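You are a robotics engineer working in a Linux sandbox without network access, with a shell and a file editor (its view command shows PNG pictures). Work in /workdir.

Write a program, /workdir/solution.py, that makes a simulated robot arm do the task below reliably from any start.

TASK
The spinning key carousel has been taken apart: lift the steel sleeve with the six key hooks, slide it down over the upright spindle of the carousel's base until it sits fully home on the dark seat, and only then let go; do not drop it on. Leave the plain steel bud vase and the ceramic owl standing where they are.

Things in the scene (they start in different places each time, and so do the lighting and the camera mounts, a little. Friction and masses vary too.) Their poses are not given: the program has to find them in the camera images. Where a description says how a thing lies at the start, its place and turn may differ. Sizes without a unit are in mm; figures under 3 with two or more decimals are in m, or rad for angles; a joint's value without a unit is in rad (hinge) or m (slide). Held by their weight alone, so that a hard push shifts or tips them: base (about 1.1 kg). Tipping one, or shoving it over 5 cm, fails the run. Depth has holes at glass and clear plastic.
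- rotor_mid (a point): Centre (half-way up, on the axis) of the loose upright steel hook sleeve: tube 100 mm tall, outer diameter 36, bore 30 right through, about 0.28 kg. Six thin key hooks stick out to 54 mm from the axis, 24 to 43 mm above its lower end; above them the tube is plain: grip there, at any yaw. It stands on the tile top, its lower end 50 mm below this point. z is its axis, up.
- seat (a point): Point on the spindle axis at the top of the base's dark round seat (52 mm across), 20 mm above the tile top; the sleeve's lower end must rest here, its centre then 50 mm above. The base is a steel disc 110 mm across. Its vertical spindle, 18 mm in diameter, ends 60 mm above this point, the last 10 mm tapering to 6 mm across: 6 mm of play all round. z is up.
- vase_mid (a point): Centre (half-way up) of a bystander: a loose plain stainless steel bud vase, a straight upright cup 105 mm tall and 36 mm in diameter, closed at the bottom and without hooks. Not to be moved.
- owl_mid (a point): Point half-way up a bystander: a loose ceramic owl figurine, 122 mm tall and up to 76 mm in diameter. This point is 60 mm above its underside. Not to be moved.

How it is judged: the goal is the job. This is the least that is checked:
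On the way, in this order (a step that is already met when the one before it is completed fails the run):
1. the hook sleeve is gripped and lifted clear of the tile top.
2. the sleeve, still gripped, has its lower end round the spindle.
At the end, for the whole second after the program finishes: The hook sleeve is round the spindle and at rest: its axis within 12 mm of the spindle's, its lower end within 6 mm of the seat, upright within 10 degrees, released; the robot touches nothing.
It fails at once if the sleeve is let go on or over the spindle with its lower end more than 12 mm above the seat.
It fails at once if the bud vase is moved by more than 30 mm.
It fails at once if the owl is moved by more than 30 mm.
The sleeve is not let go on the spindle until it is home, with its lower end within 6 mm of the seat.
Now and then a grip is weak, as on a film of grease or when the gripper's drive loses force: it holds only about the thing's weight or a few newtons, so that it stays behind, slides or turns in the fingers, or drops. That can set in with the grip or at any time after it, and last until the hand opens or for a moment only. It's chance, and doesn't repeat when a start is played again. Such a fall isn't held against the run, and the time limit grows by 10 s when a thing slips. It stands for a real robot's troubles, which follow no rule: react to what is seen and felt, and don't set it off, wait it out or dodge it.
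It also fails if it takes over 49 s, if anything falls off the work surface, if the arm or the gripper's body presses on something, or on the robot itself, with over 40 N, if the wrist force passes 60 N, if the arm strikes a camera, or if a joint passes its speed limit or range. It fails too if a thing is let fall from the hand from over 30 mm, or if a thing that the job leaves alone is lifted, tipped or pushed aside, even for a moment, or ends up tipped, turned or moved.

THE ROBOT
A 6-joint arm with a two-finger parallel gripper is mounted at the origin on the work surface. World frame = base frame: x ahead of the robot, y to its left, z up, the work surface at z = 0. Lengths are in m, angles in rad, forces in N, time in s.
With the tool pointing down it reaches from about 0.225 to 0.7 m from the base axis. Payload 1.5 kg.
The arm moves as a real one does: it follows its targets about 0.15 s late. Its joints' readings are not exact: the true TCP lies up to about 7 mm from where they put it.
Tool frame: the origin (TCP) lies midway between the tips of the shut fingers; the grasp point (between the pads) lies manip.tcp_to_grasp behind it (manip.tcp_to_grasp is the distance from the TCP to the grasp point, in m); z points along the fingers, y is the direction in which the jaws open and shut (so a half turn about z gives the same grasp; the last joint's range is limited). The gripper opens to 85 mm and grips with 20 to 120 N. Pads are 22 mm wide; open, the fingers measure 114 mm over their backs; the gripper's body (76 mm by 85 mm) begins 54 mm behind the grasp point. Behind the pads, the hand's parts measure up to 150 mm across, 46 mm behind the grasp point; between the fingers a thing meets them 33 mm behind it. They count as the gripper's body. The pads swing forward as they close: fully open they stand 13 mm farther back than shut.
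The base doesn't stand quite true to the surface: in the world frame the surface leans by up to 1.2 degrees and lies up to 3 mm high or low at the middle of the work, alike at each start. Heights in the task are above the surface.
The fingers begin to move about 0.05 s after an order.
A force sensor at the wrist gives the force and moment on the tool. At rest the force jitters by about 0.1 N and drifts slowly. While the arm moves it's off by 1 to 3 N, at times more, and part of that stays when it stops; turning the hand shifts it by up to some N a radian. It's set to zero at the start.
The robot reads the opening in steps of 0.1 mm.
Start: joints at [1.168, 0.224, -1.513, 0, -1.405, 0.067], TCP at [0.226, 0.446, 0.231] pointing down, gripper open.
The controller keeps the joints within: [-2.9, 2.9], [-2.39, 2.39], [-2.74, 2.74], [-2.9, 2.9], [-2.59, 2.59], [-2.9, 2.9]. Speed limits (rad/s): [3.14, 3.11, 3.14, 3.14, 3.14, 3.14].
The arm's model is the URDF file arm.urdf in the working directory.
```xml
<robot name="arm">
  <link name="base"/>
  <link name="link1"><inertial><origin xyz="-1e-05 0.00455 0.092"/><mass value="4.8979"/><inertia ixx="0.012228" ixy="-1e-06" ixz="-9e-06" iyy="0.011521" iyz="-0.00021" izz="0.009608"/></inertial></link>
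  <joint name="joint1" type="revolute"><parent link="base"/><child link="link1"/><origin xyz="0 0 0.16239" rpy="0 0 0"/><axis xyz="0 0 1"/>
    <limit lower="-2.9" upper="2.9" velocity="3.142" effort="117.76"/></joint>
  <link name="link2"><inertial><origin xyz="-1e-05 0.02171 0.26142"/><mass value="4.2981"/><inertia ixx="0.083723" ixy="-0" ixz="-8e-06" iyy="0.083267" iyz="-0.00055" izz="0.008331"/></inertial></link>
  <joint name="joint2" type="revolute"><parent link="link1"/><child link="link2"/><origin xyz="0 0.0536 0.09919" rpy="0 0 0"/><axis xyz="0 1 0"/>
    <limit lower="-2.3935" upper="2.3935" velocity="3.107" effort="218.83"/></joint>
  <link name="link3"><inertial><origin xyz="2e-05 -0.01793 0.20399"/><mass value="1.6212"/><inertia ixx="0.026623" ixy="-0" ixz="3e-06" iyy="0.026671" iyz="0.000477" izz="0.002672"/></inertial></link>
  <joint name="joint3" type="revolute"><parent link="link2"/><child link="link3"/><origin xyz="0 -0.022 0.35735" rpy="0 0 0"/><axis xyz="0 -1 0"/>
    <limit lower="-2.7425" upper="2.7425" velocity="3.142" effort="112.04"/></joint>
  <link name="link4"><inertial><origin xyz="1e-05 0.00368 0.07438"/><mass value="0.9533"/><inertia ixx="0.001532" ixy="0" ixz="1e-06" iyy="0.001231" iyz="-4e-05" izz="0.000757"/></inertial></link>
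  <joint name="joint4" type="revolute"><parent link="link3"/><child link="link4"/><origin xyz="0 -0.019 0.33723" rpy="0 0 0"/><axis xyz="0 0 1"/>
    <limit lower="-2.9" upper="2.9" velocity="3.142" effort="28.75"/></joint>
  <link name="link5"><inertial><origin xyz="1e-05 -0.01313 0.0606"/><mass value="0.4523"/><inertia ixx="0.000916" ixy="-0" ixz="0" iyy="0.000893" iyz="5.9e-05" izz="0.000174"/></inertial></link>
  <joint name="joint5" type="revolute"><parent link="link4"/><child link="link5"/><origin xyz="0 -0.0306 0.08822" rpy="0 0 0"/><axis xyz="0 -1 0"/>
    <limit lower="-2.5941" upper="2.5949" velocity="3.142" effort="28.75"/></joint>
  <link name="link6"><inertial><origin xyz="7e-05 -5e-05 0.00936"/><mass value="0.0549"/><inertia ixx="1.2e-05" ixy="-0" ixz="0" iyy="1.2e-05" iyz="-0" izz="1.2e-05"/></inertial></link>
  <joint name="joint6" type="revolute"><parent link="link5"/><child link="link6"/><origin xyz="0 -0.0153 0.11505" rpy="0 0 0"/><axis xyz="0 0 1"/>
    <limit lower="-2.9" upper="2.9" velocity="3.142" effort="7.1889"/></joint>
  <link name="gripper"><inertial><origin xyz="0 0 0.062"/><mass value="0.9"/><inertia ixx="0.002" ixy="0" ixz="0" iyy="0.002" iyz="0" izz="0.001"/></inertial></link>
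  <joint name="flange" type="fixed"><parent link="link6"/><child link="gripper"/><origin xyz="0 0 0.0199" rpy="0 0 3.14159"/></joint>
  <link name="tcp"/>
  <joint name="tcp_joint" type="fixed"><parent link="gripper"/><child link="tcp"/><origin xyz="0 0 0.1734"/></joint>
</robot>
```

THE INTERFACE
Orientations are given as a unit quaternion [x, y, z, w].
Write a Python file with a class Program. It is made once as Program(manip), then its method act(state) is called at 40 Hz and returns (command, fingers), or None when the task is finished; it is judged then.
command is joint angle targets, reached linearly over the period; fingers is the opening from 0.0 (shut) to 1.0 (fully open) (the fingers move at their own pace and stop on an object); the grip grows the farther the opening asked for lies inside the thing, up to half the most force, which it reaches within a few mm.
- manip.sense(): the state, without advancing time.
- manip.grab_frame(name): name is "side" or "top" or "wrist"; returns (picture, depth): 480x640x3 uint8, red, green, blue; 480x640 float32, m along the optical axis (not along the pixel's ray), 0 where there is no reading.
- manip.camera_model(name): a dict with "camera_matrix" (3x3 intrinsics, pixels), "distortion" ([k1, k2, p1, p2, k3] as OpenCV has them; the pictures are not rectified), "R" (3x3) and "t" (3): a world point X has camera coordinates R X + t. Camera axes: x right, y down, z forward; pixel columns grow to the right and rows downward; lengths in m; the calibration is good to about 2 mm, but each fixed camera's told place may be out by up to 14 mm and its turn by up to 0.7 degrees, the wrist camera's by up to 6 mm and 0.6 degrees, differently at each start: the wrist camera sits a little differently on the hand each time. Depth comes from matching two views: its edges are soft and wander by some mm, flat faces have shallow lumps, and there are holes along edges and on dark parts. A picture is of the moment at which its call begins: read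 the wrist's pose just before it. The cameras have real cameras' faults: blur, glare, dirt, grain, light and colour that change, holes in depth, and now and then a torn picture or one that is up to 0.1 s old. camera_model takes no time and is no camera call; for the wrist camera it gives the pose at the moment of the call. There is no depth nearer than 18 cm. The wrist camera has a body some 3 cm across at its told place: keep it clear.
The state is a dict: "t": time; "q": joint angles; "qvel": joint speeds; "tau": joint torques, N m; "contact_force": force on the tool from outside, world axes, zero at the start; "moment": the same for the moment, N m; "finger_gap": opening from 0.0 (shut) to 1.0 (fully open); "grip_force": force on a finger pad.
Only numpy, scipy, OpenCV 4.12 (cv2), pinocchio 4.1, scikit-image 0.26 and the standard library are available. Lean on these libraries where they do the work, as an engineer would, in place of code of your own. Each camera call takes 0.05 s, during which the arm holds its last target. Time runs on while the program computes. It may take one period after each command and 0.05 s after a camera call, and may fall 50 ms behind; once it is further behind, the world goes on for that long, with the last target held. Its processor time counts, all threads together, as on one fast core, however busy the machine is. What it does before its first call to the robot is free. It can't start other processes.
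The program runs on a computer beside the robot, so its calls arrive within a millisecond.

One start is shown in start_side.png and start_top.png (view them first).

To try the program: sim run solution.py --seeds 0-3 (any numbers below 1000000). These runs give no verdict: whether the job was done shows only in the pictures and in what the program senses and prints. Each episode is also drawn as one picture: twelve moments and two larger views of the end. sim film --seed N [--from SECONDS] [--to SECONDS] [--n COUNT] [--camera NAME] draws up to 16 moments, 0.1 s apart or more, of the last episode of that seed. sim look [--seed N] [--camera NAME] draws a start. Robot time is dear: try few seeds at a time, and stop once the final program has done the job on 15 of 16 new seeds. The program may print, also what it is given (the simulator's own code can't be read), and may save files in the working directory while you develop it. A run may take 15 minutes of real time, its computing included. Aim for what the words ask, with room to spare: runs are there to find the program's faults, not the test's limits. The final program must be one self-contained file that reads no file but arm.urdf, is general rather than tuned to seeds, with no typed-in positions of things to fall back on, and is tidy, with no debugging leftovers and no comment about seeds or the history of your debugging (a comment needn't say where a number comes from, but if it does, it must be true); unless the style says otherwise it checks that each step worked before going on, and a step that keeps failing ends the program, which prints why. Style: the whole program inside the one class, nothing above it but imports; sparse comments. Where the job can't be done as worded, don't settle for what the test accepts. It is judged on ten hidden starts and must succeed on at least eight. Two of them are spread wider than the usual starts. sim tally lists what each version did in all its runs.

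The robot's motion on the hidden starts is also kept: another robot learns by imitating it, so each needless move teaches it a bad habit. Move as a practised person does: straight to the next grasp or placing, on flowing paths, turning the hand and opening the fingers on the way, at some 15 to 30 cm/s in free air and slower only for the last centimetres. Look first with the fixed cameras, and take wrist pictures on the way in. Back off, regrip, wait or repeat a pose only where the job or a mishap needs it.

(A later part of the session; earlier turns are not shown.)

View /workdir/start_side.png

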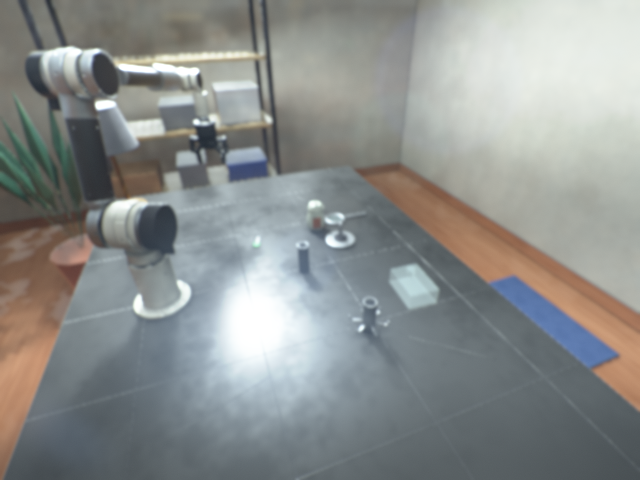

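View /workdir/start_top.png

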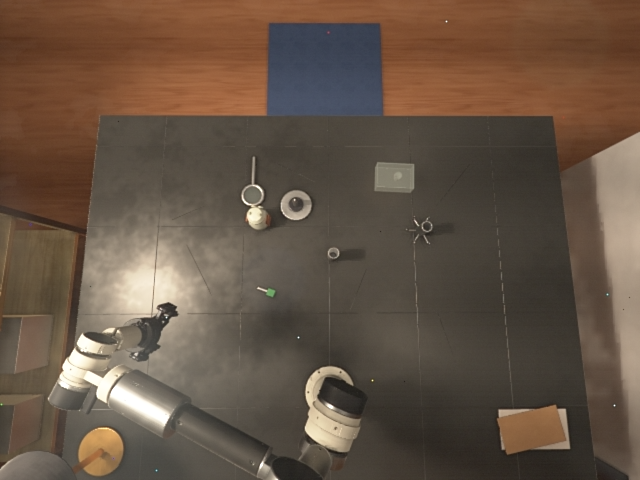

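```bash
cd /workdir; cat > solution.py <<'E'
import itertools

import cv2
import numpy as np
import pinocchio as pin
from scipy import ndimage
from scipy.interpolate import BPoly
from scipy.optimize import least_squares


class Program:
    """Puts the hook sleeve on the carousel's spindle.

    The steps are generators that yield once per control period. A sleeve pose has
    its origin at the lower end and z along the axis. Obstacles are upright
    cylinders (x, y, radius, height).
    """

    DT = 0.025
    Z = np.array([0.0, 0.0, 1.0])
    LENGTH, HOOK_REACH, GRIP_AT = 0.100, 0.054, 0.080
    HOOK_R, HOOK_Z = (0.018, 0.039, 0.048, 0.052), (0.029, 0.0255, 0.028, 0.038)
    DISC_R, DISC_H, SEAT_R, SEAT_H, SPINDLE = 0.055, 0.012, 0.026, 0.020, 0.060
    OWL_H, VASE_H, GLASS_H = 0.122, 0.105, 0.055
    OPEN, SHUT, EMPTY = 0.8, 0.3, 0.36
    CRUISE, NEAR, THREAD, TOUCH, ACCEL = 0.28, 0.11, 0.05, 0.015, 0.7
    # Spheres (x, y, z, radius) that cover the hand, wrist and camera, in the tool frame.
    HAND = np.array([[0, 0.04, -0.025, 0.012], [0, -0.04, -0.025, 0.012],
                     [0, 0.052, -0.07, 0.025], [0, -0.052, -0.07, 0.025],
                     [0, 0, -0.11, 0.05], [0, 0, -0.17, 0.045], [0, 0, -0.24, 0.055],
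                     [0, 0, -0.31, 0.07], [0.085, 0.011, -0.143, 0.028]])

    class Slipped(Exception):
        """The sleeve is not, or no longer, in the fingers."""

    class GiveUp(Exception):
        """A step keeps failing."""

    def __init__(self, manip):
        self.manip = manip
        self.model = pin.buildModelFromUrdf("arm.urdf")
        self.data = self.model.createData()
        self.tcp_id = self.model.getFrameId("tcp")
        self.rays = {}
        self.state = self.q = None
        self.fingers = self.OPEN
        self.table = self.up = self.obstacles = self.other_tube = None
        self.sleeve = self.seat = None
        self.hold = None  # the sleeve's pose in the tool frame while it is gripped
        self.registered = self.threaded = False
        self.steps = self.job()

    def act(self, state):
        self.state = state
        if self.q is None:
            self.q = np.array(state["q"])
        try:
            next(self.steps)
        except StopIteration:
            return None
        except self.GiveUp as reason:
            print(f"Stopped: {reason}.")
            return None
        return self.q, self.fingers

    # ---- The job ----

    def job(self):
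        self.survey()
        for _ in range(5):
            try:
                if self.lean(self.sleeve) > 0.25:
                    yield from self.stand_up()
                if self.hold is None:
                    yield from self.pick()
                if not self.on_spindle():
                    yield from self.carry()
                yield from self.push_home()
                yield from self.let_go(0.065)
                self.look_at_seating()
            except self.Slipped as mishap:
                print(f"{self.state['t']:.1f} s: {mishap}; looking for it.")
                yield from self.find_again()
            if self.threaded and self.is_home(0.005):
                print("The sleeve is home.")
                return
        raise self.GiveUp("the sleeve is not home after five tries")

    def pick(self):
        for _ in range(3):
            if (yield from self.reach_for_sleeve()):
                yield from self.grip()
                return
            yield from self.rise()
        raise self.GiveUp("could not get the fingers round the hook sleeve")

    def reach_for_sleeve(self):
        """Swoops down round the standing sleeve, steered by wrist pictures."""
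        rotation = self.hand_down(self.sleeve.translation)
        grasp = self.up * (self.GRIP_AT - self.manip.tcp_to_grasp)
        start, end = self.fk(self.q).translation, self.sleeve.translation + grasp
        above = np.r_[end[:2], max(start[2], end[2] + 0.08)]
        path = np.vstack([self.bezier(start, (start + above) / 2, above, end + 0.06 * self.up), end])
        expected, seen = self.sleeve.translation.copy(), []

        def look():
            foot = self.see_standing_sleeve(self.wrist_view(self.sleeve.translation))
            if foot is not None:
                seen.append(foot)
                self.sleeve.translation = np.median(seen[-3:], axis=0)
            return pin.SE3(rotation, self.sleeve.translation + grasp), self.agree(seen)

        outcome = yield from self.follow(path, rotation, zones=[(0.045, self.NEAR)], guard=(0.06, 10),
                                         look=look, marks=(0.22, 0.15, 0.09))
        if not seen and self.other_tube is not None and not self.registered:
            print("No hooks on this tube; trying the other one.")
            other = self.obstacles[self.other_tube]
            self.sleeve.translation = self.on_table(other[:2])
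            other[:2] = expected[:2]
        elif seen and not self.registered:
            # The fixed camera's error is much the same for everything it saw.
            error = self.sleeve.translation - expected
            self.obstacles[:, :2] += error[:2]
            self.seat += error
            self.table[2] += error[2]
            self.registered = True
        return outcome == "arrived"

    def grip(self):
        for _ in range(3):
            self.fingers = self.SHUT
            yield from self.until(lambda s: s["grip_force"] > 35 or s["finger_gap"] < self.EMPTY, 0.8)
            if self.state["finger_gap"] < self.EMPTY:
                break
            if self.state["grip_force"] > 20 and self.state["finger_gap"] < 0.5:
                self.hold = self.tcp().actInv(self.sleeve)
                return
            print(f"{self.state['t']:.1f} s: the grip is poor; gripping again.")
            yield from self.open_hand()
        raise self.Slipped("no grip on the sleeve")

    def carry(self):
        """Arches over to the spindle and slides the sleeve down until it meets something."""
        rotation = self.hand_down(self.seat)
        start, end = self.fk(self.q), self.seating_pose(rotation)
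        feet = self.arch((start * self.hold).translation, (end * self.hold).translation)
        path = feet + np.linspace(start.translation - feet[0], end.translation - feet[-1], len(feet))
        seen = []

        def look():
            view = self.wrist_view(self.seat)
            self.see_sleeve_close(view)
            seat = self.see_seat(view)
            if seat is not None:
                seen.append(seat)
                self.seat = np.median(seen[-3:], axis=0)
            return self.seating_pose(rotation), self.agree(seen)

        outcome = yield from self.follow(path, end.rotation, guard=(0.075, 5), look=look,
                                         zones=[(0.07, self.THREAD), (0.008, self.TOUCH)],
                                         marks=(0.20, 0.135, 0.10, 0.08))
        if outcome == "blind":
            yield from self.look_past_sleeve()

    def look_past_sleeve(self):
        """Draws the hand back so that the sleeve does not hide the base."""
        pose = self.fk(self.q)
        yield from self.line(pose * pin.SE3(np.eye(3), np.array([-0.035, 0, -0.05])), self.NEAR)
        yield from self.settle()
        if not any(self.look_at_seating() for _ in range(4)):
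            raise self.GiveUp("the wrist camera cannot find the base")

    def push_home(self):
        for _ in range(5):
            if any(self.look_at_seating() and self.is_home(0.003) for _ in range(2)):
                self.threaded = True
                return
            print(f"{self.state['t']:.1f} s: the sleeve is not home yet; lining it up again.")
            pose = self.fk(self.q)
            height = self.SPINDLE + 0.015
            if self.on_spindle():
                height = self.seat_offset()[1] + 0.005
            yield from self.line(self.raised(pose, max(height - self.seat_offset()[1], 0.003)), self.NEAR)
            yield from self.settle()
            self.look_at_seating()
            end = self.seating_pose(pose.rotation)
            yield from self.line(self.raised(end, height + 0.004), self.NEAR)
            yield from self.line(end, self.THREAD, zones=[(0.008, self.TOUCH)], guard=(1, 7))
        raise self.GiveUp("the sleeve will not go home on the seat")

    def open_hand(self):
        self.hold, self.fingers = None, self.OPEN
        if not (yield from self.until(lambda s: s["finger_gap"] > 0.55, 1.5)):
            raise self.GiveUp("the fingers do not open")

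    def let_go(self, distance):
        yield from self.open_hand()
        yield from self.line(self.backed(self.fk(self.q), distance), self.CRUISE)
        yield from self.settle()

    # ---- After a slip ----

    def rise(self):
        pose = self.fk(self.q)
        height = self.on_table(pose.translation)[2] + 0.18 - pose.translation[2]
        if height > 0.005:
            yield from self.line(self.raised(pose, height), self.CRUISE)

    def hover_pose(self, place):
        return pin.SE3(self.hand_down(self.on_table(place)), self.on_table(place) + 0.19 * self.Z)

    def find_again(self):
        self.hold, self.fingers = None, self.OPEN
        yield from self.rise()
        place = self.sleeve.translation
        for _ in range(3):
            pose = self.fk(self.q)
            if np.linalg.norm((pose.translation - place)[:2]) > 0.05 or pose.rotation[2, 2] > -0.95:
                yield from self.swing(self.solve(self.hover_pose(place), self.q))
            yield from self.settle()
            view = self.wrist_view(place)
            seat = self.see_seat(view)
            if seat is not None:
                self.seat = seat
            sleeve = self.see_loose_sleeve(view)
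            if sleeve is not None:
                self.sleeve = sleeve
                return
            place = self.spot_stray(place)
        raise self.GiveUp("the fallen sleeve cannot be found")

    def stand_up(self):
        """Rights a toppled sleeve; sets it down again unless it could be gripped from its end."""
        plan = min(self.righting_plans(), key=lambda p: p[0], default=None)
        if plan is None:
            raise self.GiveUp("the sleeve has toppled where the hand cannot safely take it")
        _, q_before, grasp, q_upright, put = plan
        yield from self.swing(q_before)
        yield from self.settle()
        self.see_sleeve_close(self.wrist_view(self.sleeve.translation))
        grasp.translation = self.fallen_grasp_point(grasp.rotation)
        yield from self.line(grasp, self.NEAR, zones=[(0.02, self.THREAD)], guard=(1, 10))
        yield from self.grip()
        yield from self.line(self.raised(grasp, 0.13), self.CRUISE, guard=(1, 25))
        yield from self.swing(q_upright)
        if put is not None:
            self.see_sleeve_close(self.wrist_view(put.translation))
            end = self.upright_pose(self.fk(self.q).rotation, put.translation - 0.012 * self.up)
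            yield from self.line(end, self.NEAR, zones=[(0.03, 2 * self.TOUCH)], guard=(0.06, 5))
            yield from self.let_go(0.07)
            yield from self.find_again()
            if self.lean(self.sleeve) > 0.25:
                raise self.Slipped("the sleeve toppled again")

    def fallen_grasp_point(self, rotation):
        point = self.sleeve.act(self.GRIP_AT * self.Z) + self.manip.tcp_to_grasp * rotation[:, 2]
        too_low = self.on_table(point)[2] + 0.013 - point[2]
        return point + max(too_low, 0) * self.Z

    def righting_plans(self):
        axis, lean = self.sleeve.rotation[:, 2], self.lean(self.sleeve)
        across = np.cross(self.up, axis)
        across /= np.linalg.norm(across)
        spot = self.free_spot()
        tilts = [t for t in (lean, 0.0, 0.3, 0.5, 0.7, 0.9) if t < 1.05 and 0 <= lean - t < 1.6]
        for tilt, side in itertools.product(tilts, (1, -1)):
            y, z = side * across, -pin.exp3(tilt * across) @ self.up
            rotation = np.column_stack([np.cross(y, z), y, z])
            grasp = pin.SE3(rotation, self.fallen_grasp_point(rotation))
            fetch = self.chain(self.q, [self.backed(grasp, 0.08), grasp, self.raised(grasp, 0.13)])
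            if fetch is None:
                continue
            hold = grasp.actInv(self.sleeve)
            for yaw in np.arange(12) * np.pi / 6:
                turn = pin.exp3(yaw * self.up) @ pin.exp3(-lean * across)
                put = pin.SE3(turn @ self.sleeve.rotation, spot)
                down = put * hold.inverse()
                away = self.backed(down, 0.07)
                poses = [self.raised(down, 0.11), down, away, self.raised(away, 0.08)]
                if tilt == lean:
                    put, poses = None, [pin.SE3(down.rotation, grasp.translation + 0.15 * self.up)]
                right = self.chain(fetch[1][-1], poses)
                if right is not None:
                    yield fetch[0] + right[0] + 3 * (put is not None), fetch[1][0], grasp, right[1][0], put

    def chain(self, q, poses):
        """Cost and joint angles of a swing to the first pose and straight moves through the rest."""
        cost, angles = 0.0, []
        for pose in poses:
            goal = self.ik(pose, q) if angles else self.solve(pose, q)
            if goal is None or abs(goal[4]) < 0.25 or abs(goal[2]) < 0.3:
                return None
            if angles and abs(goal - q).max() > 1.0:
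                return None
            room = min(self.clearance(self.fk(step)) for step in np.linspace(q, goal, 7)[1:])
            if room < -0.005:
                return None
            cost += abs(goal - q).max() + 100 * max(0.02 - room, 0)
            angles.append(q := goal)
        return cost, angles

    def free_spot(self):
        spots = np.mgrid[0.1:0.6:0.02, -0.5:0.5:0.02].reshape(2, -1).T
        spots = spots[abs(np.linalg.norm(spots, axis=1) - 0.48) < 0.12]
        things = self.things()
        room = (np.linalg.norm(spots[:, None] - things[:, :2], axis=2) - things[:, 2]).min(axis=1)
        way = np.linalg.norm(spots - self.sleeve.translation[:2], axis=1)
        return self.on_table(spots[np.argmin(way + 10 * np.maximum(0.10 - room, 0))])

    # ---- Geometry ----

    def on_table(self, place):
        return np.r_[place[:2], self.table @ np.r_[place[:2], 1]]

    def raised(self, pose, height):
        return pin.SE3(pose.rotation, pose.translation + height * self.up)

    def backed(self, pose, distance):
        return pin.SE3(pose.rotation, pose.act(-distance * self.Z))

    def lean(self, sleeve):
        return np.arccos(np.clip(sleeve.rotation[:, 2] @ self.up, -1, 1))

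    def seat_offset(self):
        """How far the sleeve's lower end is beside and above the seat."""
        offset = self.sleeve.translation - self.seat
        return np.linalg.norm(np.cross(offset, self.up)), offset @ self.up

    def on_spindle(self):
        beside, above = self.seat_offset()
        return beside < 0.011 and above < self.SPINDLE - 0.012

    def is_home(self, tolerance):
        return self.on_spindle() and self.seat_offset()[1] < tolerance and self.lean(self.sleeve) < 0.14

    def upright_pose(self, rotation, foot):
        """The tool pose near this rotation that stands the held sleeve's lower end at foot."""
        tilt = np.cross(rotation @ self.hold.rotation[:, 2], self.up)
        if np.linalg.norm(tilt) > 0.05:
            rotation = pin.exp3(tilt) @ rotation
        return pin.SE3(rotation, foot - rotation @ self.hold.translation)

    def seating_pose(self, rotation):
        # Aims a little below the seat, so that contact ends the move.
        return self.upright_pose(rotation, self.seat - 0.004 * self.up)

    def things(self):
        return np.vstack([self.obstacles, [*self.seat[:2], self.DISC_R, self.DISC_H],
                          [*self.seat[:2], 0.009, self.SEAT_H + self.SPINDLE]])

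    def clearance(self, pose):
        centres = self.HAND[:, :3] @ pose.rotation.T + pose.translation
        height = self.heights(centres, self.table)
        things = self.things()
        beside = np.linalg.norm(centres[:, None, :2] - things[:, :2], axis=2) - things[:, 2]
        gap = np.hypot(np.maximum(beside, 0), np.maximum(height[:, None] - things[:, 3], 0))
        return (np.minimum(gap.min(axis=1), height) - self.HAND[:, 3]).min()

    def hand_down(self, foot):
        """The downward rotation over foot that clears the neighbours with the least wrist turn."""
        def rotation(wrist):
            yaw = np.arctan2(foot[1], foot[0]) - wrist
            y = np.cross([np.cos(yaw), np.sin(yaw), 0], self.up)
            y /= np.linalg.norm(y)
            return np.column_stack([np.cross(self.up, y), y, -self.up])

        def cost(wrist):
            room = self.clearance(pin.SE3(rotation(wrist), foot + 0.06 * self.up))
            return abs(wrist - self.q[5]) + 100 * max(0.025 - room, 0)

        return rotation(min(np.arange(-2.2, 2.21, 0.1), key=cost))

    @staticmethod
    def bezier(*controls):
        return BPoly(np.array(controls)[:, None], [0, 1])(np.linspace(0, 1, 80))

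    def arch(self, start, end):
        """The lowest arch for the sleeve's lower end that keeps tube and hooks clear of things."""
        things = np.delete(self.things(), -2, axis=0)
        entry = end + (self.SPINDLE + 0.024) * self.up
        ends = np.linalg.norm(np.array([start, end])[:, None, :2] - things[:, :2], axis=2)
        ends[1, -1] = np.inf
        berth = np.minimum(things[:, 2] + self.HOOK_REACH + 0.025, ends.min(axis=0) - 0.003)
        tops = things[:, 3] + np.r_[np.full(len(things) - 1, 0.025), 0.01]
        for top, straight in itertools.product(np.arange(0.06, 0.15, 0.02), (0.03, 0.06, 0.09, 0.12)):
            level = entry[2] + top
            curve = self.bezier(np.r_[start[:2], max(start[2], self.on_table(start)[2] + straight)],
                                np.r_[start[:2], level], np.r_[entry[:2], level], entry)
            near = np.linalg.norm(curve[:, None, :2] - things[:, :2], axis=2) < berth
            if not (near & (self.heights(curve, self.table)[:, None] < tops)).any():
                break
        return np.vstack([start, curve, end])

    # ---- Motion ----

    def fk(self, q):
        pin.framesForwardKinematics(self.model, self.data, q)
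        return self.data.oMf[self.tcp_id].copy()

    def tcp(self):
        return self.fk(np.array(self.manip.sense()["q"]))

    def ik(self, pose, q):
        for _ in range(30):
            error = pin.log6(self.fk(q).actInv(pose)).vector
            if abs(error).max() < 2e-5:
                q = (q + np.pi) % (2 * np.pi) - np.pi
                return q if q[2] < 0 and (abs(q) < self.model.upperPositionLimit - 0.08).all() else None
            jac = pin.computeFrameJacobian(self.model, self.data, q, self.tcp_id)
            step = jac.T @ np.linalg.solve(jac @ jac.T + 1e-5 * np.eye(6), error)
            q = q + step / max(1, 2 * abs(step).max())
        return None

    def solve(self, pose, q):
        """The joint angles nearest q for a pose that may be far away."""
        heading = np.arctan2(pose.translation[1], pose.translation[0])
        starts = [q] + [np.array([heading, 0.6, -1.5, roll, -1.0, 0]) for roll in (-1.2, 1.2)]
        found = [a for a in (self.ik(pose, start) for start in starts) if a is not None]
        return min(found, key=lambda a: abs(a - q).max() + 2 * (a[4] > 0), default=None)

    def tick(self):
        yield
        if self.hold is not None:
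            if self.state["finger_gap"] < self.EMPTY:
                raise self.Slipped("the sleeve slipped out")
            self.sleeve = self.tcp() * self.hold
            self.threaded = self.on_spindle()

    def until(self, condition, timeout):
        deadline = self.state["t"] + timeout
        while self.state["t"] < deadline:
            yield from self.tick()
            if condition(self.state):
                return True
        return False

    def settle(self):
        yield from self.until(lambda s: abs(s["qvel"]).max() < 0.03, 0.6)

    def swing(self, goal):
        if goal is None:
            raise self.GiveUp("the sleeve is out of reach")
        start = self.q
        way = np.linalg.norm(self.fk(goal).translation - self.fk(start).translation)
        duration = max(abs(goal - start).max(), 1.5 * way / self.CRUISE, 0.5)
        for u in np.linspace(0, 1, int(duration / self.DT))[1:]:
            self.q = start + (goal - start) * u * u * (3 - 2 * u)
            yield from self.tick()

    def line(self, pose, speed, zones=(), guard=None):
        path = np.array([self.fk(self.q).translation, pose.translation])
        return (yield from self.follow(path, pose.rotation, [(np.inf, speed), *zones], guard))

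    def schedule(self, path, zones):
        """Resamples a path: its points, the way left at each and the time each is due."""
        along = np.r_[0, np.cumsum(np.linalg.norm(np.diff(path, axis=0), axis=1) + 1e-7)]
        gone, step = np.linspace(0, along[-1], int(along[-1] / 0.002) + 5, retstep=True)
        points = np.column_stack([np.interp(gone, along, axis) for axis in path.T])
        left = along[-1] - gone
        bend = ndimage.uniform_filter1d(np.linalg.norm(np.diff(points, 2, axis=0), axis=1), 7) / step ** 2
        speed = np.r_[0, np.minimum(self.CRUISE, np.sqrt(self.ACCEL / np.maximum(bend, 1e-6))), 0]
        for within, limit in zones:
            speed[left <= within] = np.minimum(speed[left <= within], limit)
        gain = 2 * self.ACCEL * gone
        squared = np.minimum(np.minimum.accumulate(speed ** 2 - gain) + gain,
                             np.minimum.accumulate((speed ** 2 + gain)[::-1])[::-1] - gain)
        speed = np.sqrt(np.maximum(squared, 0))
        return points, left, np.r_[0, np.cumsum(2 * step / (speed[1:] + speed[:-1]))]

    def follow(self, path, rotation, zones=(), guard=None, look=None, marks=()):
        """Moves the TCP along a path while turning; returns "arrived", "contact" or "blind".

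        zones are (way left, speed limit) and guard is (way left, force that stops the move).
        look is called at each way left in marks. It gives a better end pose and whether that
        is certain, which it has to be for the move to pass the last mark.
        """
        points, lefts, times = self.schedule(path, zones)
        first = self.fk(self.q).rotation
        turn = pin.log3(rotation @ first.T)
        turn_time = np.interp(-marks[-1], -lefts, times) + self.DT if marks else times[-1]
        rate = np.clip(turn_time / (np.linalg.norm(turn) + 1e-6), 0.2, 1)
        marks, forces = list(marks), []
        wanted, trim = np.zeros(6), np.zeros(6)
        clock, last = 0.0, self.manip.sense()["t"]
        while clock < times[-1] or abs(wanted - trim).max() > 5e-4:
            left = np.interp(clock, times, lefts)
            if marks and left <= marks[0]:
                marks.pop(0)
                for _ in range(5):
                    end, certain = look()
                    if certain or marks:
                        break
                else:
                    return "blind"
                wanted = np.r_[end.translation - points[-1], pin.log3(end.rotation @ rotation.T)]
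            now = self.manip.sense()["t"]
            clock, last = clock + rate * np.clip(now - last, self.DT, 3 * self.DT), now
            most = np.repeat([0.002, 0.02], 3)
            trim += np.clip(0.2 * (wanted - trim), -most, most)
            u = min(clock / turn_time, 1)
            point = np.array([np.interp(clock, times, axis) for axis in points.T])
            turned = pin.exp3(trim[3:]) @ pin.exp3(turn * u * u * (3 - 2 * u)) @ first
            yield from self.step_to(pin.SE3(turned, point + trim[:3]))
            forces.append(self.state["contact_force"])
            if guard and left < guard[0]:
                push = (forces[-1] - np.median(forces[-30:], axis=0)) * [0.6, 0.6, 1]
                if np.linalg.norm(push) > guard[1]:
                    self.q = np.array(self.state["q"])  # the target runs ahead of the arm
                    yield from self.tick()
                    return "contact"
        return "arrived"

    def step_to(self, pose):
        # At the edge of the reach, the path is drawn in towards the robot.
        for share in np.arange(1, 0.93, -0.002):
            goal = self.ik(pin.SE3(pose.rotation, pose.translation * [share, share, 1]), self.q)
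            if goal is not None and goal[2] < -0.2:
                break
        else:
            raise self.GiveUp("the path leaves the arm's reach")
        for q in np.linspace(self.q, goal, int(abs(goal - self.q).max() / 0.07) + 2)[1:]:
            self.q = q
            yield from self.tick()

    # ---- Fixed cameras ----

    def cloud(self, name, camera, depth):
        if name not in self.rays:
            stride = 480 // len(depth)
            pixels = np.mgrid[:640:stride, :480:stride].T.reshape(-1, 1, 2).astype(np.float32)
            flat = cv2.undistortPoints(pixels, camera["camera_matrix"], camera["distortion"])
            self.rays[name] = np.c_[flat[:, 0], np.ones(len(flat))]
        points = (self.rays[name] * depth.reshape(-1, 1) - camera["t"]) @ camera["R"]
        return points.reshape(*depth.shape, 3)

    @staticmethod
    def heights(points, plane):
        return points[..., 2] - points[..., 0] * plane[0] - points[..., 1] * plane[1] - plane[2]

    def fit_table(self, points):
        points = points[::len(points) // 2000 + 1]
        plane = np.array([0, 0, np.median(points[:, 2])])
        for band in (0.015, 0.007, 0.004, 0.003):
            flat = points[abs(self.heights(points, plane)) < band]
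            plane = np.linalg.lstsq(np.c_[flat[:, :2], np.ones(len(flat))], flat[:, 2], rcond=None)[0]
        return plane

    def fixed_view(self, name, count):
        """Averaged frames: points, their heights, and masks of the workspace and of lasting holes."""
        camera = self.manip.camera_model(name)
        pictures, depths = zip(*(self.manip.grab_frame(name) for _ in range(count)))
        depth = sum(depths) / np.maximum(np.count_nonzero(depths, axis=0), 1)
        points = self.cloud(name, camera, depth)
        reach = np.hypot(points[..., 0], points[..., 1])
        inside = (depth > 0) & (reach > 0.2) & (reach < 0.82) & (points[..., 0] > 0)
        plane = self.fit_table(points[inside & (abs(points[..., 2]) < 0.05)])
        height = self.heights(points, plane)
        arm = cv2.dilate(np.uint8((depth > 0) & (height > 0.16)), np.ones((11, 11), np.uint8))
        return dict(camera=camera, pictures=pictures, points=points, height=height, plane=plane,
                    inside=inside & (arm == 0), holes=depth == 0)

    @staticmethod
    def clusters(points, least):
        """Index arrays of the groups of points that stand apart as seen from above."""
        if len(points) == 0:
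            return []
        cells = tuple(((points[:, :2] - points[:, :2].min(axis=0)) / 0.005).astype(int).T)
        grid = np.zeros(np.max(cells, axis=1) + 1, bool)
        grid[cells] = True
        labels = ndimage.label(ndimage.binary_dilation(grid))[0][cells]
        return [np.flatnonzero(labels == k) for k in np.flatnonzero(np.bincount(labels) >= least)]

    def survey(self):
        for _ in range(3):
            view = self.fixed_view("top", 3)
            self.table = view["plane"]
            self.up = np.r_[-self.table[:2], 1] / np.linalg.norm(np.r_[self.table[:2], 1])
            self.seat = self.spot_seat(view)
            if self.seat is None:
                continue
            things = self.spot_tall_things(view)
            tubes = [t for t in things if t[3] == self.VASE_H]
            if not tubes:
                continue
            tubes.sort(key=lambda t: -self.hook_pattern(view, t[:2]))
            self.sleeve = pin.SE3(pin.exp3(np.cross(self.Z, self.up)), self.on_table(tubes[0]))
            rest = tubes[1:] + [t for t in things if t not in tubes] + self.spot_glass(view)
            self.obstacles = np.array(rest).reshape(-1, 4)
            self.other_tube = 0 if len(tubes) > 1 else None
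            return
        raise self.GiveUp("the top camera does not show both the sleeve and the base")

    def spot_seat(self, view):
        camera = view["camera"]
        pixel = -(camera["R"].T @ camera["t"])[2] / camera["camera_matrix"][0, 0]
        radius = np.hypot(*np.mgrid[-20:21, -20:21]) * pixel
        ring = np.float32((radius > self.SEAT_R) & (radius < self.DISC_R))
        low = view["inside"] & (abs(view["height"] - self.DISC_H - 0.002) < 0.008)
        match = cv2.GaussianBlur(cv2.filter2D(np.float32(low), -1, ring / ring.sum()), (0, 0), 1.5)
        _, score, _, peak = cv2.minMaxLoc(match)
        return self.under_pixel(camera, peak) + self.SEAT_H * self.up if score > 0.5 else None

    def under_pixel(self, camera, pixel):
        eye = -camera["R"].T @ camera["t"]
        ray = self.rays["top"][int(pixel[1]) * 640 + int(pixel[0])] @ camera["R"]
        return self.on_table(eye - ray * (self.heights(eye, self.table) - self.DISC_H) / (ray @ self.up))

    def spot_tall_things(self, view):
        tall = view["inside"] & (view["height"] > 0.04)
        points, height = view["points"][tall], view["height"][tall]
        things = []
        for group in self.clusters(points, 20):
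            centre = np.percentile(points[group, :2], [10, 90], axis=0).mean(axis=0)
            spread = np.percentile(np.linalg.norm(points[group, :2] - centre, axis=1), 90)
            if np.linalg.norm(centre - self.seat[:2]) > 0.04:
                owl = np.count_nonzero(height[group] > 0.095) > 40
                things.append((*centre, max(spread, 0.038), self.OWL_H) if owl else
                              (*centre, 0.02, self.VASE_H))
        return things

    def spot_glass(self, view):
        holes = cv2.morphologyEx(np.uint8(view["holes"]), cv2.MORPH_OPEN, np.ones((9, 9), np.uint8))
        things = []
        for outline in cv2.findContours(holes, cv2.RETR_EXTERNAL, cv2.CHAIN_APPROX_SIMPLE)[0]:
            corners = [self.under_pixel(view["camera"], p)[:2] for p in cv2.convexHull(outline)[:, 0]]
            centre, radius = cv2.minEnclosingCircle(np.float32(corners))
            if radius < 0.12 and centre[0] > 0.2 and np.hypot(*centre) < 0.9:
                things.append((*centre, radius, min(radius, self.GLASS_H)))
        return things

    def hook_pattern(self, view, centre):
        """Strength of the sixfold pattern of brightness round a tube."""
        camera = view["camera"]
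        grey = sum(np.float32(cv2.cvtColor(p, cv2.COLOR_RGB2GRAY)) + 10 for p in view["pictures"])
        angle = np.arange(72) * np.pi / 36
        rings = np.linspace(0.028, 0.05, 5)[:, None, None] * np.c_[np.cos(angle), np.sin(angle), 0 * angle]
        shifts = 0.003 * np.mgrid[-3:4, -3:4, :1].reshape(3, -1).T
        spots = self.on_table(centre) + 0.03 * self.Z + shifts[:, None] + rings.reshape(-1, 3)
        pixels = (spots @ camera["R"].T + camera["t"]) @ camera["camera_matrix"].T
        samples = cv2.remap(grey, np.float32(pixels[..., :2] / pixels[..., 2:]), None, cv2.INTER_LINEAR)
        spectrum = abs(np.fft.rfft(np.log1p(samples).reshape(len(shifts), -1, 72).mean(axis=1))) / 72
        return spectrum[:, [6, 12, 18]].sum(axis=1).max()

    def unexplained(self, points, height):
        """Mask of the points that belong neither to the table nor to a known thing."""
        things = self.things()
        things = things[(things[:, 3] > self.GLASS_H)]
        margin = np.r_[np.full(len(things) - 1, 0.012), 0.004]
        beside = np.linalg.norm(points[:, None, :2] - things[:, :2], axis=2)
        floor = np.where(beside[:, -1] < self.DISC_R + 0.01, self.SEAT_H + 0.004, 0.014)
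        return (height > floor) & (height < 0.19) & (beside > things[:, 2] + margin).all(axis=1)

    def spot_stray(self, default):
        """Where a fixed camera shows something that was not there before."""
        for name in ("top", "side"):
            view = self.fixed_view(name, 2)
            tall = view["inside"] & (view["height"] > 0.025)
            points = view["points"][tall]
            things = self.things()
            things = things[things[:, 3] > self.GLASS_H]
            for group in sorted(self.clusters(points, 60), key=len, reverse=True):
                centre = np.median(points[group], axis=0)
                if np.linalg.norm(things[:, :2] - centre[:2], axis=1).min() > 0.055:
                    return centre
        return default

    # ---- Wrist camera ----

    def wrist_view(self, place):
        """Depth points without the blurred edges, and the table's plane round place."""
        tcp, camera = self.tcp(), self.manip.camera_model("wrist")
        depth = self.manip.grab_frame("wrist")[1]
        kernel = np.ones((3, 3), np.uint8)
        jump = cv2.dilate(depth, kernel) - cv2.erode(np.where(depth > 0, depth, np.float32(9)), kernel)
        depth = np.where(jump < 0.009, depth, 0)[::2, ::2]
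        points = self.cloud("wrist", camera, depth)[depth > 0]
        near = np.hypot(points[:, 0] - place[0], points[:, 1] - place[1]) < 0.22
        ground = points[near & (abs(self.heights(points, self.table)) < 0.04)]
        plane = self.fit_table(ground) if len(ground) > 3000 else self.table
        return dict(points=points, height=self.heights(points, plane), plane=plane, near=near,
                    tcp=tcp, eye=-camera["R"].T @ camera["t"])

    @staticmethod
    def agree(seen):
        """Whether two of the last three sightings match; a stale picture does not."""
        return any(np.linalg.norm(a - b) < 0.003 for a, b in itertools.combinations(seen[-3:], 2))

    def sleeve_misfit(self, pose, points, eye):
        """Distances of points from the tube's visible wall and from the ring the hooks sweep."""
        x, y, z = ((points - pose.translation) @ pose.rotation).T
        eye = pose.actInv(eye)
        r = np.hypot(x, y)
        wall = np.where(x * (eye[0] - x) + y * (eye[1] - y) > 0, 0.0175, 0.015)
        tube = np.hypot(r - wall, z - np.clip(z, 0, self.LENGTH))
        wire = np.interp(r, self.HOOK_R, self.HOOK_Z) + 0.0025 * eye[2] / np.linalg.norm(eye)
        hooks = np.hypot((z - wire) * np.where(r > self.HOOK_R[2], 0.35, 1),
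                         r - np.clip(r, 0.02, self.HOOK_REACH))
        return tube, hooks

    def fit_sleeve(self, guess, points, eye, stiffness=0.0, scales=(0.005, 0.0015), count=400):
        """The sleeve's pose near guess, the share of points on it and the share on its hooks."""
        points = points[::len(points) // count + 1]
        pivot = 0.04 * self.Z

        def pose(x):
            turn = pin.exp3(np.array([x[3], x[4], 0]) * 20)
            return guess * pin.SE3(turn, x[:3] + pivot - turn @ pivot)

        def residual(x):
            return np.append(np.minimum(*self.sleeve_misfit(pose(x), points, eye)),
                             np.repeat(stiffness * x[3:], 20))

        x = np.zeros(5)
        for scale in scales:
            x = least_squares(residual, x, loss="cauchy", f_scale=scale, x_scale=0.01,
                              ftol=2e-3, max_nfev=15).x
        tube, hooks = self.sleeve_misfit(pose(x), points, eye)
        return pose(x), np.mean(np.minimum(tube, hooks) < 0.003), np.mean((hooks < 0.003) & (tube > 0.008))

    def see_standing_sleeve(self, view):
        """The lower end of the upright sleeve; None if no tube with hooks stands there."""
        foot = self.sleeve.translation.copy()
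        lift = self.SEAT_H if self.on_spindle() else 0
        above = view["height"] > lift + 0.023
        points, height = view["points"][above], view["height"][above] - lift
        rim = (np.linalg.norm(points[:, :2] - foot[:2], axis=1) < 0.045) & (height > 0.08)
        if rim.sum() < 40:
            return None
        foot[:2] = np.median(points[rim, :2], axis=0)
        foot[2] = np.percentile(points[rim, 2], 92) - self.LENGTH
        points = points[np.linalg.norm(points[:, :2] - foot[:2], axis=1) < self.HOOK_REACH]
        pose, share, hooks = self.fit_sleeve(pin.SE3(self.sleeve.rotation, foot), points, view["eye"], 1.0)
        if share < 0.65 or hooks < 0.04:
            return None
        return pose.act(self.GRIP_AT * self.Z) - self.GRIP_AT * self.up

    def see_sleeve_close(self, view):
        """Updates the pose of the sleeve in or just before the fingers."""
        guess = self.sleeve if self.hold is None else view["tcp"] * self.hold
        points = view["points"][view["height"] > self.SEAT_H + 0.004]
        points = points[np.linalg.norm(points - guess.act(0.035 * self.Z), axis=1) < 0.072]
        beside = np.linalg.norm(points[:, :2] - self.seat[:2], axis=1)
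        points = points[(beside > 0.012) | (points[:, 2] > self.seat[2] + self.SPINDLE + 0.003)]
        if len(points) < 60:
            return False
        pose, share, hooks = self.fit_sleeve(guess, points, view["eye"], 0.3)
        if share < 0.6 or hooks < 0.04:
            return False
        self.sleeve = pose
        if self.hold is not None:
            self.hold = view["tcp"].actInv(pose)
        return True

    def see_loose_sleeve(self, view):
        """The pose of the sleeve however it lies, or None."""
        points = view["points"][view["near"] & self.unexplained(view["points"], view["height"])]
        groups = self.clusters(points, 150)
        if not groups:
            return None
        centre = np.median(points[max(groups, key=len)], axis=0)
        points = points[np.linalg.norm(points - centre, axis=1) < 0.09]
        fits = []
        for lean, heading in [(0, 0), *itertools.product((0.9, 2.0), np.arange(6) * np.pi / 3)]:
            turn = pin.exp3(lean * np.array([np.cos(heading), np.sin(heading), 0]))
            guess = pin.SE3(turn, centre - 0.012 * self.Z - 0.055 * turn[:, 2])
            fits.append(self.fit_sleeve(guess, points, view["eye"], scales=(0.012, 0.003), count=200))
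            if fits[-1][1] > 0.92 and fits[-1][2] > 0.08:
                break
        best = max(fits, key=lambda fit: fit[1])[0]
        pose, share, hooks = self.fit_sleeve(best, points, view["eye"])
        return pose if share > 0.75 and hooks > 0.04 else None

    def see_seat(self, view):
        """The seat, from the edges of disc and seat, since the spindle is often hidden."""
        x, y = (view["points"][:, :2] - self.seat[:2]).T
        keep = (np.hypot(x, y) < 0.095) & (view["height"] < self.SEAT_H + 0.004)
        if keep.sum() < 300:
            return None
        data = np.array([x[keep], y[keep], view["height"][keep]])

        def residual(centre, count):
            x, y, height = data[:, ::data.shape[1] // count + 1]
            r = np.hypot(x - centre[0], y - centre[1])
            return height - np.interp(r, np.repeat([self.SEAT_R, self.DISC_R], 2) + [-0.002, 0.002] * 2,
                                      [self.SEAT_H, self.DISC_H, self.DISC_H, 0])

        grid = 0.005 * np.mgrid[-7:8, -7:8].reshape(2, -1, 1)
        coarse = grid[:, abs(residual(grid, 400)).sum(axis=1).argmin(), 0]
        fit = least_squares(residual, coarse + 1e-3, args=(4000,), loss="soft_l1", f_scale=0.002,
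                            x_scale=0.01, ftol=1e-3, max_nfev=12)
        on_base = data[2, ::data.shape[1] // 4000 + 1] - fit.fun > 0.006
        pinned = np.linalg.eigvalsh(fit.jac.T @ fit.jac)[0]  # small unless edges run both ways
        if on_base.sum() < 100 or np.mean(abs(fit.fun[on_base]) < 0.003) < 0.8 or pinned < 25:
            return None
        centre = self.seat[:2] + fit.x
        return np.r_[centre, view["plane"] @ np.r_[centre, 1] + self.SEAT_H]

    def look_at_seating(self):
        """Updates the seat and the sleeve from one picture; returns whether the seat was seen."""
        view = self.wrist_view(self.seat)
        seat = self.see_seat(view)
        if seat is not None:
            self.seat = seat
        self.see_sleeve_close(view)
        return seat is not None
E
cat > dbg_tail.py <<'E'

import pickle, time, traceback
np.set_printoptions(precision=1,suppress=True,linewidth=200)
Base=Program
class Program(Base):
    def __init__(s,m):
        class M:
            tcp_to_grasp=m.tcp_to_grasp
            def sense(_): return m.sense()
            def camera_model(_,n): return m.camera_model(n)
            def grab_frame(_,n):
                st=m.sense();c=m.camera_model(n);r=m.grab_frame(n);s.pics.append((n,st,c)+tuple(r));return r
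        s.pics=[];s.log=[];super().__init__(M());s.key='%.5f'%m.camera_model('top')['t'][0]
    def P(s,*a): print('%.2f'%s.manip.sense()['t'],*a)
    def inject(s,r): return r
    def act(s,st):
        try: r=super().act(st)
        except Exception: print(traceback.format_exc()); r=None
        if r is not None: r=s.inject(r)
        s.log.append((st,s.q,s.fingers))
        if r is None:
            if s.sleeve is not None: s.P('END',s.key,np.array(s.seat_offset())*1e3,'lean %.1f'%np.degrees(s.lean(s.sleeve)))
            pickle.dump((s.log,s.pics),open(f'd/r{s.key}.pkl','wb'))
        return r
    def survey(s):
        super().survey(); s.P('survey',s.sleeve.translation*1e3,s.seat*1e3,(s.obstacles*1e3).astype(int).tolist())
    def fit_sleeve(s,*a,**k):
        r=super().fit_sleeve(*a,**k); s.lf='%.2f %.2f'%r[1:]; return r
    def see_standing_sleeve(s,v):
        s.lf='';r=super().see_standing_sleeve(v); s.P('stand',None if r is None else r*1e3,s.lf); return r
    def see_seat(s,v):
        r=super().see_seat(v); s.P('   seat',None if r is None else r*1e3); return r
    def see_sleeve_close(s,v):
        s.lf='';r=super().see_sleeve_close(v); s.P('close',r,s.lf,*((s.hold.translation*1e3,s.hold.rotation[:,2]*57.3) if s.hold is not None else (s.sleeve.translation*1e3,)),np.array(s.seat_offset())*1e3); return r
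    def see_loose_sleeve(s,v):
        s.lf='';r=super().see_loose_sleeve(v); s.P('loose',s.lf,*(() if r is None else (r.translation*1e3,r.rotation[:,2]*100,np.degrees(s.lean(r))))); return r
    def follow(s,*a,**k):
        r=yield from super().follow(*a,**k); s.P('->',r,s.tcp().translation*1e3); return r
E
cat solution.py dbg_tail.py > dbg.py; sim run dbg.py --seeds 0-3
```

```text
seed 0: ran (8.87 s)
  peaks (forces smoothed over 0.04 s; joint_speed as a share of its limit): {'wrist_N': 13.41, 'joint_speed': 0.21}
  printed:
    0.15 survey [479.6  67.9   4.4] [500.2 294.4  21. ] [[523, -303, 20, 105], [623, 70, 38, 122], [673, 262, 30, 30], [744, -287, 86, 55]]
    1.62 stand [469.2  61.1   1.4] 0.99 0.12
    1.88 stand [468.9  61.    1.7] 0.99 0.16
    2.10 stand [468.4  60.7   1.8] 0.99 0.19
    2.80 -> arrived [469.   62.2  70.5]
    4.15 close True 0.98 0.46 [-0.5  1.7 61.6] [ -0.    0.7 -57.3] [146.3 108.7]
    4.15    seat [492.1 285.6  19.9]
    4.40 close True 0.99 0.44 [-0.4  1.8 61.6] [ -0.3   1.  -57.3] [ 77.9 116. ]
    4.40    seat [492.4 285.7  19.6]
    4.58 close True 1.00 0.46 [-0.3  2.  61.7] [ -0.2   0.8 -57.3] [ 35.6 108.2]
    4.58    seat [492.5 285.4  19.4]
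    4.72 close True 0.99 0.46 [-0.3  1.8 61.6] [ -0.3   0.6 -57.3] [13.2 93.1]
    4.72    seat [492.4 285.2  19.3]
    6.50 -> contact [492.3 288.7  80.5]
    6.55    seat [492.5 284.9  19. ]
    6.55 close True 0.97 0.47 [-0.3  1.9 61.6] [ -0.4   0.4 -57.3] [ 1. -0.]
    7.33 -> arrived [492.4 288.6 135.6]
    7.58    seat [492.4 285.1  19.1]
    7.58 close True 0.99 0.12 [493.  286.   18.8] [ 1.1 -0.3]
    The sleeve is home.
    7.58 END 0.01522 [ 1.1 -0.3] lean 1.0
seed 1: ran (9.7 s)
  peaks (forces smoothed over 0.04 s; joint_speed as a share of its limit): {'wrist_N': 11.53, 'joint_speed': 0.27}
  printed:
    0.15 survey [ 635.6 -134.7   -7.2] [542.3  93.4  11.3] [[499, 230, 20, 105], [488, -168, 38, 122], [668, 307, 28, 28], [717, -276, 80, 55]]
    2.52 stand [ 642.8 -154.1    2.6] 0.97 0.13
    2.77 stand [ 642.4 -153.3    2.5] 0.97 0.25
    3.00 stand [ 642.1 -153.     2.9] 0.98 0.22
    3.70 -> arrived [ 642.5 -152.4   71.5]
    5.12 close True 0.99 0.49 [ 0.4 -3.  60.7] [ -0.6  -0.3 -57.3] [139.4 113. ]
    5.12    seat [549.8  76.5  17.6]
    5.35 close True 0.97 0.47 [ 0.3 -2.9 60.7] [ -0.7  -0.2 -57.3] [ 79.6 119.7]
    5.35    seat [549.4  77.1  17.8]
    5.53 close True 0.98 0.49 [ 0.6 -3.  60.8] [ -0.9  -0.2 -57.3] [ 36.1 109.4]
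    5.53    seat [550.   76.3  18. ]
    5.67 close True 0.98 0.48 [ 0.5 -2.9 60.9] [ -1.   -0.3 -57.3] [11.7 94.2]
    5.67    seat [549.9  75.8  18.3]
    7.33 -> contact [549.9  73.9  80.3]
    7.38    seat [550.2  75.9  19.1]
    7.38 close True 0.96 0.46 [ 0.3 -3.  60.7] [ -0.9  -0.1 -57.3] [0.6 0.5]
    8.15 -> arrived [549.4  73.7 135.3]
    8.40    seat [550.1  75.6  18.5]
    8.40 close True 0.98 0.13 [550.6  75.7  18.8] [0.5 0.3]
    The sleeve is home.
    8.40 END 0.04374 [0.5 0.3] lean 1.4
seed 2: ran (9.3 s)
  peaks (forces smoothed over 0.04 s; joint_speed as a share of its limit): {'wrist_N': 9.77, 'joint_speed': 0.19}
  printed:
    0.15 survey [627.1  19.9   0.6] [608.6 249.4  17.2] [[470, -243, 20, 105], [473, -18, 38, 122], [732, 288, 29, 29], [747, -315, 86, 55]]
    2.08 stand [612.8  12.4   2.6] 0.99 0.14
    2.33 stand [612.6  12.7   1.9] 0.98 0.26
    2.55 stand [612.3  12.9   1.9] 0.99 0.22
    3.25 -> arrived [612.2  14.2  70.8]
    4.62 close True 0.99 0.45 [-0.1  2.2 62.5] [ -0.   -0.3 -57.3] [143.  106.5]
    4.62    seat [595.5 236.1  17. ]
    4.85 close True 0.99 0.45 [-0.2  1.9 62.6] [  0.   -0.2 -57.3] [ 77.3 118.3]
    4.85    seat [595.4 236.1  17.6]
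    5.03 close True 0.99 0.45 [-0.2  1.9 62.5] [  0.3  -0.1 -57.3] [ 35.5 109.6]
    5.03    seat [595.5 236.1  18. ]
    5.17 close True 1.00 0.44 [-0.3  1.8 62.5] [  0.4   0.4 -57.3] [11.6 94.4]
    5.17    seat [595.4 236.3  18.2]
    6.92 -> contact [595.  239.4  80.3]
    6.97    seat [594.7 237.3  17.9]
    6.97 close True 0.97 0.47 [-0.3  2.  62.5] [  0.1  -0.3 -57.3] [ 1.2 -0.1]
    7.75 -> arrived [594.9 239.2 135.7]
    8.00    seat [595.2 236.7  18.2]
    8.00 close True 0.99 0.14 [596.4 235.9  18. ] [ 1.4 -0.2]
    The sleeve is home.
    8.00 END 0.00325 [ 1.4 -0.2] lean 0.8
seed 3: ran (9.82 s, 0.05 s of it while the program computed)
  peaks (forces smoothed over 0.04 s; joint_speed as a share of its limit): {'wrist_N': 12.63, 'joint_speed': 0.19}
  printed:
    0.15 survey [619.4   9.8   1.5] [403.4 304.3  14.2] [[487, -233, 20, 105], [473, -56, 38, 122], [657, 268, 29, 29], [699, -259, 83, 55]]
    2.12 stand [618.7  14.1   4.3] 0.97 0.15
    2.38 stand [618.3  14.2   4.1] 0.97 0.33
    2.62 stand [618.3  13.5   4.3] 0.99 0.21
    3.30 -> arrived [618.3  16.1  73.8]
    5.12 close True 0.98 0.53 [ 0.5  0.6 62. ] [ -0.3   0.3 -57.3] [144.5 116. ]
    5.12    seat [405.2 310.9  19.1]
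    5.35 close True 0.99 0.53 [ 0.5  0.3 62. ] [ -0.1   0.7 -57.3] [ 83.5 112.2]
    5.35    seat [404.6 311.1  19.1]
    5.53 close True 0.98 0.52 [ 0.4  0.6 62. ] [ -0.2   0.3 -57.3] [ 39.3 105.7]
    5.53    seat [405.  311.8  19.1]
    5.67 close True 0.99 0.52 [ 0.4  0.5 62. ] [ -0.3   0.3 -57.3] [13.8 95.8]
    5.67    seat [404.8 312.   19. ]
    7.45 -> contact [403.8 314.3  80.5]
    7.50    seat [404.8 312.2  18.7]
    7.50 close True 0.96 0.51 [ 0.6  0.3 62.1] [ -0.5   0.7 -57.3] [ 0.6 -0.2]
    8.28 -> arrived [404.3 314.3 135.5]
    8.53    seat [404.8 311.8  18.9]
    8.53 close True 0.99 0.14 [405.2 312.9  18.6] [ 1.1 -0.3]
    The sleeve is home.
    8.53 END 0.01756 [ 1.1 -0.3] lean 1.2
seed 0 drawn, picture: /workdir/pics/film_12_0.png
seed 1 drawn, picture: /workdir/pics/film_12_1.png
seed 2 drawn, picture: /workdir/pics/film_12_2.png
seed 3 drawn, picture: /workdir/pics/film_12_3.png
4 run
```

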